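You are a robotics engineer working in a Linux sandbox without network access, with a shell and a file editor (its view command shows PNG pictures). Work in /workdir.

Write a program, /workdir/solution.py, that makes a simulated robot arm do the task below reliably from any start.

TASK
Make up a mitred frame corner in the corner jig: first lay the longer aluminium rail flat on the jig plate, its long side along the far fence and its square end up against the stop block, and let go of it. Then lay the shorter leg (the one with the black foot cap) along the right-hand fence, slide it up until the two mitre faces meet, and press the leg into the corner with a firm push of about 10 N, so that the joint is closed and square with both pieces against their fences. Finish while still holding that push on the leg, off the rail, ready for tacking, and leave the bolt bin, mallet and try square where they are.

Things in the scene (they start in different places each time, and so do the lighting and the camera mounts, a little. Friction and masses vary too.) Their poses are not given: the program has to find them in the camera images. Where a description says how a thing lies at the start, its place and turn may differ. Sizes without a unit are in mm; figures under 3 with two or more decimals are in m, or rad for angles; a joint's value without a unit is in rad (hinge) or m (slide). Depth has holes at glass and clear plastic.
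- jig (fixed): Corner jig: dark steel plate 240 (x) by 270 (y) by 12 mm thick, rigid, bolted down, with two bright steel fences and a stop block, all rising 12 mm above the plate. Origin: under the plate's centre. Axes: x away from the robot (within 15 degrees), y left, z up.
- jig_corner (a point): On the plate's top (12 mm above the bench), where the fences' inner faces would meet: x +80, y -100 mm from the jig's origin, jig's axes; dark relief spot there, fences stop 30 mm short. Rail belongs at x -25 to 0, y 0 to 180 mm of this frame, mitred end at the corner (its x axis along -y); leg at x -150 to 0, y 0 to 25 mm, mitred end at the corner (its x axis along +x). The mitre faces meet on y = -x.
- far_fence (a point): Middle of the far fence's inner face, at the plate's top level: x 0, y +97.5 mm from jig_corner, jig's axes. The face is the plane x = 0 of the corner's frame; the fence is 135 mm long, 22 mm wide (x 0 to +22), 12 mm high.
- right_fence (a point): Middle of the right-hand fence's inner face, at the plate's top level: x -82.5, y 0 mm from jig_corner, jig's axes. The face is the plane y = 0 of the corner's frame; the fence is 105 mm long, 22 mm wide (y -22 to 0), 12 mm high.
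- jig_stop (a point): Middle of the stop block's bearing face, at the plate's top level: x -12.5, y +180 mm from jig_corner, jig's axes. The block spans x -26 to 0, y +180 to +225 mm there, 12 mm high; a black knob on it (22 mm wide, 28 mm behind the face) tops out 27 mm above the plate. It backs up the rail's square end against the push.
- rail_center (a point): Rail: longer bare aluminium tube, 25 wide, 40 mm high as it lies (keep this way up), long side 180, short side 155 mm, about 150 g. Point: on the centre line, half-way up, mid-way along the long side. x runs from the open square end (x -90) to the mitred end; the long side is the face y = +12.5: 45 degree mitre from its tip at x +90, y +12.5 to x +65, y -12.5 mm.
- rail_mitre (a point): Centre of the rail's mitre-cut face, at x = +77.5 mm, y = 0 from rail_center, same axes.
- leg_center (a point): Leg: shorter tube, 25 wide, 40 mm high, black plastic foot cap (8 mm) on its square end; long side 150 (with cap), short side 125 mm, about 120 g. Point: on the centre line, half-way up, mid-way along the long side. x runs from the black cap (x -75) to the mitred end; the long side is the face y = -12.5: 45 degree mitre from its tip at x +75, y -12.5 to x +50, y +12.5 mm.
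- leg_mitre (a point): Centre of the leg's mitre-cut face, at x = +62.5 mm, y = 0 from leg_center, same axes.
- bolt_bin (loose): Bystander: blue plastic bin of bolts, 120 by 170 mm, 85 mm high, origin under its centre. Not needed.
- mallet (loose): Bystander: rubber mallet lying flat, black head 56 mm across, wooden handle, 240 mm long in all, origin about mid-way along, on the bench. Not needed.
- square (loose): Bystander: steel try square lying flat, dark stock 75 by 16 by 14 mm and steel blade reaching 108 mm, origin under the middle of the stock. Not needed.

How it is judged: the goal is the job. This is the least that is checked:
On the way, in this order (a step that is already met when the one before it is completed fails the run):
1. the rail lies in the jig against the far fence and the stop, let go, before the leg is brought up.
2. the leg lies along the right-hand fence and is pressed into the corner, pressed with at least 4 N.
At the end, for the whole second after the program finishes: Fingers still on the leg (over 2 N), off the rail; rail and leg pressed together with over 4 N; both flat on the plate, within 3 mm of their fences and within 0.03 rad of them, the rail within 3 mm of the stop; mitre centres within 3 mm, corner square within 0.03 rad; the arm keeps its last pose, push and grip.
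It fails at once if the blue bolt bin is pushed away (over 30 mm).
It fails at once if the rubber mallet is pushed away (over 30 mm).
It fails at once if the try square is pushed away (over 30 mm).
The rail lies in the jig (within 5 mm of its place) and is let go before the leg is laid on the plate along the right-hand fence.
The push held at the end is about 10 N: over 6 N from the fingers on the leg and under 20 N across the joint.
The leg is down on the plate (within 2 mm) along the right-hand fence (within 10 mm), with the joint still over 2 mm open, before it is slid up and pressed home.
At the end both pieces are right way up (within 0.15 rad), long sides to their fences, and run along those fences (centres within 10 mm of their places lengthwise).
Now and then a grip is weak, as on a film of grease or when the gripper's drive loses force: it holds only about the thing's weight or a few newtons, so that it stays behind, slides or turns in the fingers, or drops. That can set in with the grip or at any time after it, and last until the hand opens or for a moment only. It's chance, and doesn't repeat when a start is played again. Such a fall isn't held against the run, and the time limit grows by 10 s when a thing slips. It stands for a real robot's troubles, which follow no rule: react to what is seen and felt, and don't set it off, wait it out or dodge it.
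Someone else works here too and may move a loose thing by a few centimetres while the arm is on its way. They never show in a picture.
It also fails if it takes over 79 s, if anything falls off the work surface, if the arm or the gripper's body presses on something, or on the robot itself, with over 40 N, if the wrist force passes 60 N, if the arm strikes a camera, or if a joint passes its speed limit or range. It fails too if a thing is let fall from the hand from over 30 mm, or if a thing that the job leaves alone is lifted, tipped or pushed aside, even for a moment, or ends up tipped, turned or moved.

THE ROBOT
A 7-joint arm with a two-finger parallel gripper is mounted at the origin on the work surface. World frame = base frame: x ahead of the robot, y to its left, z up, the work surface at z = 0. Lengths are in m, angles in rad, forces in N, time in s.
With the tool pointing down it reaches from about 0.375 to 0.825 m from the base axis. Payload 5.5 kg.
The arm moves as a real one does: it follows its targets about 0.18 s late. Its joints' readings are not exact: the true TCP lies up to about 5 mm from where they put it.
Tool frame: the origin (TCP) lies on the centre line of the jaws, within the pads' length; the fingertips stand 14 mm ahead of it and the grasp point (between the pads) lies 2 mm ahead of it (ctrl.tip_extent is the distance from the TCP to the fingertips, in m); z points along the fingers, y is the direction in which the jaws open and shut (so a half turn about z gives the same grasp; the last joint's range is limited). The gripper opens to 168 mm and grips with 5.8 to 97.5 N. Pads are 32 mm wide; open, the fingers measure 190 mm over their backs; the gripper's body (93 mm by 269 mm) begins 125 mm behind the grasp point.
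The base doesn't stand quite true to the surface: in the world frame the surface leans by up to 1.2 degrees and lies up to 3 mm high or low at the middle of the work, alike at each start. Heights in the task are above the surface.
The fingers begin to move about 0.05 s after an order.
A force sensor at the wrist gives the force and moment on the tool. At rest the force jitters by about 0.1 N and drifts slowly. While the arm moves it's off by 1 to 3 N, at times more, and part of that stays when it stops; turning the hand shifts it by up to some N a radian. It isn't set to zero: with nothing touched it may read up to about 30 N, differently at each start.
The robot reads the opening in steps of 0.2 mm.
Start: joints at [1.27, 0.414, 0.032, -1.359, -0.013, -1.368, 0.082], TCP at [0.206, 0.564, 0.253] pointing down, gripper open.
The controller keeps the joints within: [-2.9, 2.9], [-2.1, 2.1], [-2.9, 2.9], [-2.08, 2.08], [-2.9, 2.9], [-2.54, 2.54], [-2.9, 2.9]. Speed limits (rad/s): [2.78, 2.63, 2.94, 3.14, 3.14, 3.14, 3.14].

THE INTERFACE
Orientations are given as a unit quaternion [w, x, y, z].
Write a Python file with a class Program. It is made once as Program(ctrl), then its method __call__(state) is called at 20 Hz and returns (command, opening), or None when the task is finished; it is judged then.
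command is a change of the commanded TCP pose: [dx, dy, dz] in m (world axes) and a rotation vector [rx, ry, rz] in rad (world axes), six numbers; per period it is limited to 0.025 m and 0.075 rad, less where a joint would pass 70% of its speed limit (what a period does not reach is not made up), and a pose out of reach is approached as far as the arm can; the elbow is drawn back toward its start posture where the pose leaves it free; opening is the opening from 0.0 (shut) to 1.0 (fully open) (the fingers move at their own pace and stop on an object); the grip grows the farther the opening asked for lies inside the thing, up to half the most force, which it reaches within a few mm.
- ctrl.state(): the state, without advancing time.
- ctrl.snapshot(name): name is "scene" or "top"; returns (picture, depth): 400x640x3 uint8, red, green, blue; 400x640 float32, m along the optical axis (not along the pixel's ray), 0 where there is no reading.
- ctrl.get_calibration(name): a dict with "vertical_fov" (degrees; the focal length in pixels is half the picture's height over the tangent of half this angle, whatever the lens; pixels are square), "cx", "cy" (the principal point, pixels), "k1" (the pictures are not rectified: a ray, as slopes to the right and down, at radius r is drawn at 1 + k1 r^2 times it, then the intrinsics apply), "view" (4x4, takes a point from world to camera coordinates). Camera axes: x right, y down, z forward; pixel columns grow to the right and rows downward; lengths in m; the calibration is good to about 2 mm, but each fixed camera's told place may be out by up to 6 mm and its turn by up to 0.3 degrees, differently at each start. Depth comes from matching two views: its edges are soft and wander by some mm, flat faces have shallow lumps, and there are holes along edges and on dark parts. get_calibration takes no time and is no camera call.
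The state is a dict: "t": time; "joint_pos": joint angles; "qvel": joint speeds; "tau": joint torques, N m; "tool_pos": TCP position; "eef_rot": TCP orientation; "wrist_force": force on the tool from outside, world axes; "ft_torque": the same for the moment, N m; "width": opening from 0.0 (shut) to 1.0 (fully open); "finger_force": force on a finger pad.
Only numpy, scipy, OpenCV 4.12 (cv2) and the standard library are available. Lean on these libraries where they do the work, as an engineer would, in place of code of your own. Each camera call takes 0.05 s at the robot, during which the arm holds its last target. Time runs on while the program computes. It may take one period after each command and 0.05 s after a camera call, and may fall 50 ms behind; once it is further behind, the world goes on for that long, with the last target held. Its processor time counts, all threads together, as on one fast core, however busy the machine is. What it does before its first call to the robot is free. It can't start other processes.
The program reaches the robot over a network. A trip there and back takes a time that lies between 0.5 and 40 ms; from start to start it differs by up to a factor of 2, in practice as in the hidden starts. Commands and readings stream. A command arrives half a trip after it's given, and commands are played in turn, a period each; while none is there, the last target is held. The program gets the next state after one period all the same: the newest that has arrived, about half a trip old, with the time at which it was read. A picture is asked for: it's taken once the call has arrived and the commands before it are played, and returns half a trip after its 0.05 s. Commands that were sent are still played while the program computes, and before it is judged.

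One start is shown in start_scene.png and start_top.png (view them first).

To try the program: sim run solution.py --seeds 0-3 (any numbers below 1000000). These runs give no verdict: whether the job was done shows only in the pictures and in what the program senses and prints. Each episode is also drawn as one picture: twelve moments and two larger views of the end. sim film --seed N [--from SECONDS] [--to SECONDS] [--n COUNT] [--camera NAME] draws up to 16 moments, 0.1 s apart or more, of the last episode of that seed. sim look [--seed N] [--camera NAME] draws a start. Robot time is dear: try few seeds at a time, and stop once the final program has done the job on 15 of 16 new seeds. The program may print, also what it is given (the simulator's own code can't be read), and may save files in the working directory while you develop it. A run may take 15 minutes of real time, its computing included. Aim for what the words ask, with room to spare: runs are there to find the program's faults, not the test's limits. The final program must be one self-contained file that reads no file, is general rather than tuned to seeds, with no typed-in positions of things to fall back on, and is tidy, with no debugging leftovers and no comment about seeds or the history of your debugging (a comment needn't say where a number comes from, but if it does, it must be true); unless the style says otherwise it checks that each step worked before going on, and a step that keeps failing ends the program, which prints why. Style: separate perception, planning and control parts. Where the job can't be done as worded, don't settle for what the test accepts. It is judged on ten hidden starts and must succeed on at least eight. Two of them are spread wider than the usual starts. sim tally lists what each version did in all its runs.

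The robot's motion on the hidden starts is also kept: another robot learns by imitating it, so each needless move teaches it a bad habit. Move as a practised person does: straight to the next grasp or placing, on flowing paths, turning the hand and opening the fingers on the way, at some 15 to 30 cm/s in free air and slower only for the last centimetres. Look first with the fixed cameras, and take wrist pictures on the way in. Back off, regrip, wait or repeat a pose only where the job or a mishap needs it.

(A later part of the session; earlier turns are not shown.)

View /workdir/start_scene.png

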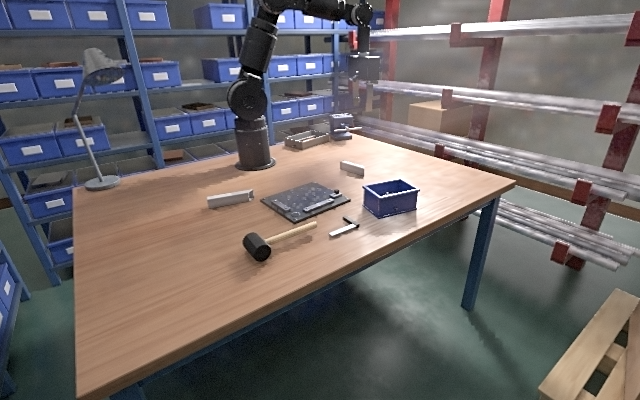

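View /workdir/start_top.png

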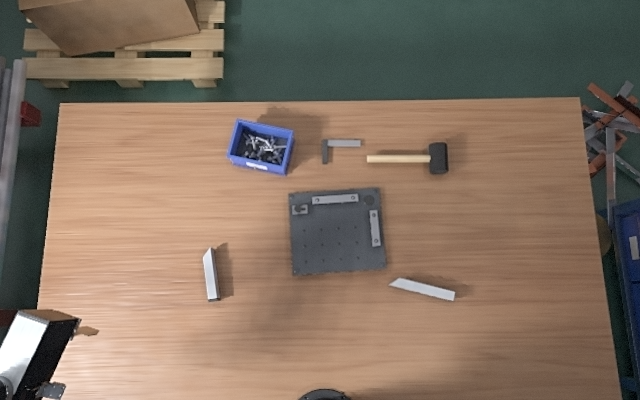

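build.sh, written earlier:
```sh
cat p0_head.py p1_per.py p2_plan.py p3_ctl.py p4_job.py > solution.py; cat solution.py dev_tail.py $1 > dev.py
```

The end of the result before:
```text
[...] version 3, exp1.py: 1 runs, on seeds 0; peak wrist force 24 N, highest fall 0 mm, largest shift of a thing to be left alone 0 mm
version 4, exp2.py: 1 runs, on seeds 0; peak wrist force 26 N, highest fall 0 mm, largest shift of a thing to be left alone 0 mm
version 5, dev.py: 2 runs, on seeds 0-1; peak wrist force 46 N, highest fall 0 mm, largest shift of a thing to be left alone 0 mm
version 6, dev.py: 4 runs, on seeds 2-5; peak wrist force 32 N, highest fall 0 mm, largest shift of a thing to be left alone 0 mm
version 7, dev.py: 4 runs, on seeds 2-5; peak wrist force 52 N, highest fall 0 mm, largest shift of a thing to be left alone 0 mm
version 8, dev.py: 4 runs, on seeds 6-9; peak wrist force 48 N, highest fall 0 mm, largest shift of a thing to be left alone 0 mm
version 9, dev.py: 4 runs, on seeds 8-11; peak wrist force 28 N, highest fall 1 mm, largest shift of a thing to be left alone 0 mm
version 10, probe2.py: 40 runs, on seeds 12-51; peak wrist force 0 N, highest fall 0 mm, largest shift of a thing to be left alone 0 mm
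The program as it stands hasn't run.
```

```bash
cd /workdir; mkdir -p old; mv data/run_* old/ 2>/dev/null; sh build.sh; for s in 9 30 41; do sim run dev.py --seeds $s | grep -v -E ' 0.[0-2]. find|drawn'; done
```

```text
seed 9: ran (26.21 s, 0.07 s of it while the program computed)
  peaks (forces smoothed over 0.04 s; joint_speed as a share of its limit): {'wrist_N': 25.7, 'joint_speed': 0.35}; upsets: ['rail was moved 22 mm at 2.1 s']
  printed:
    2.59 glance rail True [-18.4 -13.9   0.0   6.1   0.0]
    11.52 glance leg False
    12.00 find rail True [  554.5     0.9    12.0 -1448.2     0.0] vs seat [-1.5  0.7  0.0] -0.012
    END 21.35
    24.83 find rail True [  554.5    -0.8    12.0 -1446.8     0.0] vs seat [0.1 0.5 0.0] -0.011
    24.83 find leg True [500.9 -85.6  12.0 137.0   0.0] vs seat [-1.6  0.5  0.0] 0.002
    after end: F min [-9.4  3.9  3.9] max [-8.9  4.3  4.4] ff 0.0
    /workdir/data/run_2151065_28900.pkl
1 run
seed 30: ran (27.23 s, 0.07 s of it while the program computed)
  peaks (forces smoothed over 0.04 s; joint_speed as a share of its limit): {'wrist_N': 26.06, 'joint_speed': 0.53}
  printed:
    2.05 glance rail False
    10.98 glance leg False
    11.47 find rail True [  552.3    16.7    12.0 -1522.0     0.0] vs seat [-0.9  0.8  0.0] 0.002
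    END 22.37
    25.85 find rail True [  552.6    14.8    12.0 -1533.0     0.0] vs seat [1.1 1.0 0.0] -0.009
    25.85 find leg True [492.4 -64.2  12.0  49.8   0.0] vs seat [-0.3  0.3  0.0] 0.003
    after end: F min [-8.2  3.0  4.7] max [-7.7  3.4  5.4] ff 0.0
    /workdir/data/run_2151219_29927.pkl
1 run
seed 41: ran (45.75 s, 0.07 s of it while the program computed)
  peaks (forces smoothed over 0.04 s; joint_speed as a share of its limit): {'wrist_N': 19.48, 'joint_speed': 0.36}; upsets: ['rail was moved 15 mm at 1.6 s']
  printed:
    2.31 glance rail True [82.6 -2.6  0.0  3.7  0.0]
    Mishap: there is no tube between the fingers (at 4.3 s).
    6.89 find rail True [ 591.1  230.3    0.0 1721.7    0.0] vs seat [-251.1  -42.2  -12.0] 3.128
    6.89 find leg True [ 415.9 -273.4    0.0 2764.7    0.0] vs seat [-235.3 -139.5  -12.0] 2.6
    8.62 glance rail False
    Mishap: the hand knocked into something (at 13.4 s).
    18.96 find rail True [  566.9    13.9    12.0 -1394.9     0.0] vs seat [ -41.6 -101.7    0.0] 0.011
    18.96 find leg True [ 415.9 -273.4    0.0 2764.7    0.0] vs seat [-235.3 -139.5  -12.0] 2.6
    20.54 glance rail True [-2.1  6.5  0.0  6.8  0.0]
    29.13 glance leg False
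    29.62 find rail True [  674.6    -9.5    12.0 -1413.1     0.0] vs seat [-0.9  0.8  0.0] -0.007
    END 40.67
    44.35 find rail True [  674.6   -11.1    12.0 -1413.5     0.0] vs seat [0.7 0.5 0.0] -0.008
    44.35 find leg True [623.4 -98.2  12.0 173.2   0.0] vs seat [-1.8 -0.7  0.0] 0.008
    after end: F min [-10.7   3.8   3.4] max [-9.7  4.4  5.4] ff 0.0
    /workdir/data/run_2151429_30918.pkl
1 run
```

```bash
cd /workdir; cat vev.py pl.py; python3 vev.py data/run_2151429_30918.pkl; python3 pl.py data/run_2151429_30918.pkl 12 14.5
```

View /workdir/pics/a.png

```text
exec(open('solution.py').read())
import pickle,sys
rows=[]
for fn in sys.argv[1:]:
    e=pickle.load(open(fn,'rb')); cam=Camera(e['cal']['scene']); cam.refer_to(e['axes'],e['origin']); cam.centre=e['centre']; row=[]
    for k,name,tn,args,r,before,after in e['ev']:
        if name=='find' or k>=len(e['pics']): continue
        tb=RAIL if tn=='rail' else LEG; im=e['pics'][k][2]
        if name=='glance': ps=[before,after]
        else:
            p=args[0]; ps=[p]+([] if r is None else [p+[r[0]*np.cos(p[3]),r[0]*np.sin(p[3]),r[1],0,r[2]]])
        c=np.round(cam.project(ps[0][:3]+[0,0,.02])).astype(int); o=c-[37,25]
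        a=cv2.resize(im[o[1]:o[1]+50,o[0]:o[0]+75,::-1],None,fx=6,fy=6,interpolation=cv2.INTER_CUBIC)
        for p,col in zip(ps,((0,0,255),(0,255,0))):
            for z in (0,.04):
                for u in cam.project(place(p,at_height(tb.metal,z))): cv2.circle(a,tuple(((u-o)*6+2.5).astype(int).tolist()),2,col,-1)
        cv2.putText(a,name+' '+tn+' '+fn[9:],(5,15),0,.45,(0,255,255)); row.append(a)
    rows+=row[:8]
rows+=[rows[0]*0]*(-len(rows)%4)
cv2.imwrite('pics/a.png',np.vstack([np.hstack(rows[i:i+4]) for i in range(0,len(rows),4)]))
import pickle,sys,numpy as np,re
e=pickle.load(open(sys.argv[1],'rb')); t0,t1=map(float,sys.argv[2:4]); step=int(sys.argv[4]) if len(sys.argv)>4 else 1
j=e['jig']; c,s=np.cos(j[3]),np.sin(j[3]); R=np.array([[c,-s,0],[s,c,0],[0,0,1]])
f=lambda v:' '.join('%.1f'%x for x in v)
for l in [l for l in e['log'] if t0<=l['t']<=t1][::step]:
    print('%.2f'%l['t'],'/'.join(x for x in l['tag'][-2:]),'|',f((l['target'][:3]-j[:3])@R*1e3),'|',f((l['pose'][:3]-l['target'][:3])@R*1e3),'|F',f(l['F']@R),'| %.2f %.2f w%.1f %.0f'%(l['target'][3],l['pose'][3]-l['target'][3],l['w']*1e3,l['ff']))
12.03 carry:951/follow:758 | -29.4 106.1 108.1 | -1.5 28.5 8.1 |F -0.2 0.2 0.5 | -1.09 0.33 w24.9 49
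12.07 carry:951/follow:758 | -28.8 100.9 103.1 | -1.5 28.5 13.0 |F 0.0 -0.1 0.2 | -1.15 0.33 w24.9 49
12.12 carry:951/follow:758 | -28.2 95.7 96.5 | -1.3 28.4 19.5 |F -0.4 -0.2 0.2 | -1.21 0.33 w24.9 49
12.18 carry:951/follow:758 | -27.7 91.0 88.8 | -1.0 27.9 26.4 |F -0.6 -0.0 -0.4 | -1.27 0.32 w24.9 49
12.22 carry:951/follow:758 | -27.3 86.9 81.2 | -0.5 26.7 32.4 |F -0.5 -0.3 0.9 | -1.32 0.31 w24.9 49
12.28 carry:951/follow:758 | -26.9 83.8 74.5 | -0.0 24.6 36.1 |F 0.4 -0.5 1.1 | -1.36 0.28 w24.9 49
12.32 carry:953/follow:758 | -26.7 81.7 69.5 | -0.4 21.8 36.5 |F 0.8 -1.0 1.6 | -1.39 0.24 w24.9 49
12.38 carry:953/follow:758 | -26.6 80.6 66.2 | -1.4 18.3 33.7 |F -0.3 -0.0 0.1 | -1.40 0.20 w24.9 49
12.43 carry:953/follow:758 | -26.5 80.1 64.1 | -1.7 14.2 28.8 |F 0.5 -0.1 -0.2 | -1.40 0.15 w24.9 49
12.47 carry:953/follow:758 | -26.5 80.0 62.5 | -1.8 9.9 23.4 |F -0.2 0.2 -1.4 | -1.41 0.11 w24.9 49
12.53 carry:953/follow:758 | -26.5 80.0 60.7 | -2.2 5.3 19.1 |F -0.3 -1.2 -1.6 | -1.41 0.07 w24.9 49
12.57 carry:953/follow:758 | -26.5 80.0 58.6 | -2.0 2.3 16.4 |F -0.8 -1.0 -0.9 | -1.41 0.04 w24.9 49
12.62 carry:953/follow:758 | -26.5 80.0 56.5 | -1.0 1.0 15.3 |F -0.3 -0.3 -0.8 | -1.41 0.02 w24.9 49
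12.68 carry:953/follow:758 | -26.5 80.0 54.4 | 0.4 0.3 15.2 |F 0.5 -0.2 0.2 | -1.41 0.01 w24.9 49
12.72 carry:953/follow:758 | -26.5 80.0 52.3 | 1.4 0.3 15.0 |F 0.7 -0.1 -0.0 | -1.41 0.01 w24.9 49
12.78 carry:953/follow:758 | -26.5 80.0 50.5 | 1.6 0.6 14.0 |F 0.2 0.2 0.2 | -1.41 0.00 w24.9 49
12.82 carry:953/follow:758 | -26.5 80.0 49.2 | 1.2 1.0 12.3 |F 0.2 0.6 0.0 | -1.41 0.00 w24.9 49
12.88 carry:953/follow:758 | -26.5 80.0 48.4 | 0.7 1.1 10.1 |F 0.3 0.1 -0.4 | -1.41 0.00 w24.9 49
12.93 carry:953/follow:758 | -26.5 80.0 48.1 | 0.3 1.0 7.7 |F 0.3 0.2 0.0 | -1.41 0.00 w24.9 49
12.97 follow:754/recoil:768 | -26.5 80.0 50.7 | 0.2 0.5 2.8 |F 1.5 -2.8 11.3 | -1.41 0.00 w24.9 49
13.03 follow:754/recoil:768 | -26.5 80.0 53.4 | 0.4 -0.1 -1.7 |F 0.7 -2.5 11.2 | -1.41 0.00 w24.9 49
13.07 follow:754/recoil:768 | -26.5 80.0 56.0 | 0.3 -0.5 -5.8 |F 0.9 -2.5 11.1 | -1.41 0.00 w24.9 49
13.12 follow:754/recoil:768 | -26.5 80.0 58.6 | 0.0 -0.5 -9.1 |F 1.5 -2.2 10.2 | -1.41 -0.00 w24.9 49
13.18 recoil:769/hold:743 | -26.5 80.0 58.6 | -0.0 -0.4 -8.8 |F 0.4 -0.9 5.9 | -1.41 -0.00 w24.9 49
13.22 recoil:769/hold:743 | -26.5 80.0 58.6 | 0.4 -0.1 -7.8 |F -0.5 0.3 -0.5 | -1.41 0.00 w24.9 49
13.28 recoil:769/hold:743 | -26.5 80.0 58.6 | 1.4 0.0 -6.0 |F 1.1 0.5 -0.6 | -1.41 0.00 w24.9 49
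13.32 recoil:769/hold:743 | -26.5 80.0 58.6 | 1.7 0.1 -3.7 |F -0.0 0.7 0.2 | -1.41 0.00 w24.9 49
13.38 recoil:769/hold:743 | -26.5 80.0 58.6 | 1.8 0.2 -1.6 |F 0.2 0.1 0.7 | -1.41 0.00 w24.9 49
13.43 carry:949/follow:758 | -26.5 80.0 58.8 | 1.8 0.1 -0.4 |F 0.2 0.2 0.6 | -1.41 0.00 w24.9 49
13.47 carry:949/follow:758 | -26.7 80.1 59.5 | 1.9 0.0 -0.3 |F 0.3 0.4 0.5 | -1.41 0.00 w24.9 49
13.53 carry:949/follow:758 | -27.8 80.7 60.6 | 2.6 -0.5 -1.3 |F 0.2 0.2 0.1 | -1.41 0.00 w24.9 49
13.57 carry:949/follow:758 | -30.4 81.9 62.0 | 4.8 -1.7 -2.8 |F 0.0 0.3 -0.1 | -1.41 -0.00 w24.9 49
13.62 carry:949/follow:758 | -35.2 84.3 63.1 | 9.2 -4.0 -4.0 |F -0.1 0.1 0.0 | -1.41 0.00 w24.9 49
13.68 carry:951/follow:758 | -42.3 87.8 63.8 | 15.9 -7.4 -4.6 |F 0.7 -0.4 -0.4 | -1.41 0.00 w24.9 49
13.72 carry:951/follow:758 | -51.6 92.4 64.0 | 24.4 -11.6 -4.4 |F 0.8 -0.2 0.1 | -1.41 0.00 w24.9 49
13.78 carry:951/follow:758 | -62.5 97.7 64.0 | 33.1 -16.0 -3.7 |F 1.5 -0.5 0.6 | -1.41 0.00 w24.9 49
13.82 carry:951/follow:758 | -74.0 103.3 64.0 | 40.2 -19.9 -3.0 |F 1.6 -0.8 0.2 | -1.41 0.00 w24.9 49
13.88 carry:951/follow:758 | -84.9 108.7 63.8 | 44.8 -22.7 -2.1 |F 0.3 -0.2 0.0 | -1.41 -0.00 w24.9 49
13.93 carry:951/follow:758 | -94.2 113.2 63.0 | 46.8 -25.1 -0.6 |F 0.4 -0.6 0.3 | -1.41 -0.00 w24.9 49
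13.97 carry:951/follow:758 | -101.3 116.7 61.8 | 44.9 -25.7 1.2 |F 0.1 -0.3 0.3 | -1.41 -0.00 w24.9 49
14.03 carry:953/follow:758 | -106.1 119.1 60.2 | 39.5 -24.2 3.2 |F -0.9 0.3 0.0 | -1.41 -0.00 w24.9 49
14.07 carry:953/follow:758 | -108.7 120.4 58.6 | 31.5 -21.1 5.3 |F -0.7 -0.1 0.2 | -1.41 -0.01 w24.9 49
14.12 carry:953/follow:758 | -109.8 120.9 57.0 | 22.7 -17.2 7.1 |F -1.2 0.0 -0.3 | -1.41 -0.01 w24.9 49
14.18 carry:953/follow:758 | -110.0 121.0 55.5 | 14.6 -13.1 8.7 |F -1.7 0.4 0.4 | -1.41 -0.01 w25.1 6
14.22 carry:953/follow:758 | -110.0 121.0 53.7 | 8.0 -9.7 10.0 |F -1.7 0.2 0.3 | -1.41 -0.01 w25.1 6
14.28 carry:953/follow:758 | -110.0 121.0 51.7 | 3.4 -6.7 11.2 |F -2.2 0.2 0.3 | -1.41 -0.01 w25.1 6
14.32 carry:953/follow:758 | -110.0 121.0 49.6 | 1.2 -4.1 12.0 |F -1.2 0.1 0.4 | -1.41 -0.00 w25.1 6
14.38 carry:953/follow:758 | -110.0 121.0 47.4 | 0.6 -1.9 12.2 |F -0.6 0.0 0.4 | -1.41 -0.00 w25.1 6
14.43 carry:953/follow:758 | -110.0 121.0 45.3 | 0.7 -0.1 12.3 |F 0.1 0.6 0.1 | -1.41 0.00 w25.1 6
14.47 carry:953/follow:758 | -110.0 121.0 43.3 | 1.2 1.1 12.6 |F 0.2 0.8 -0.1 | -1.41 0.00 w25.1 6
```

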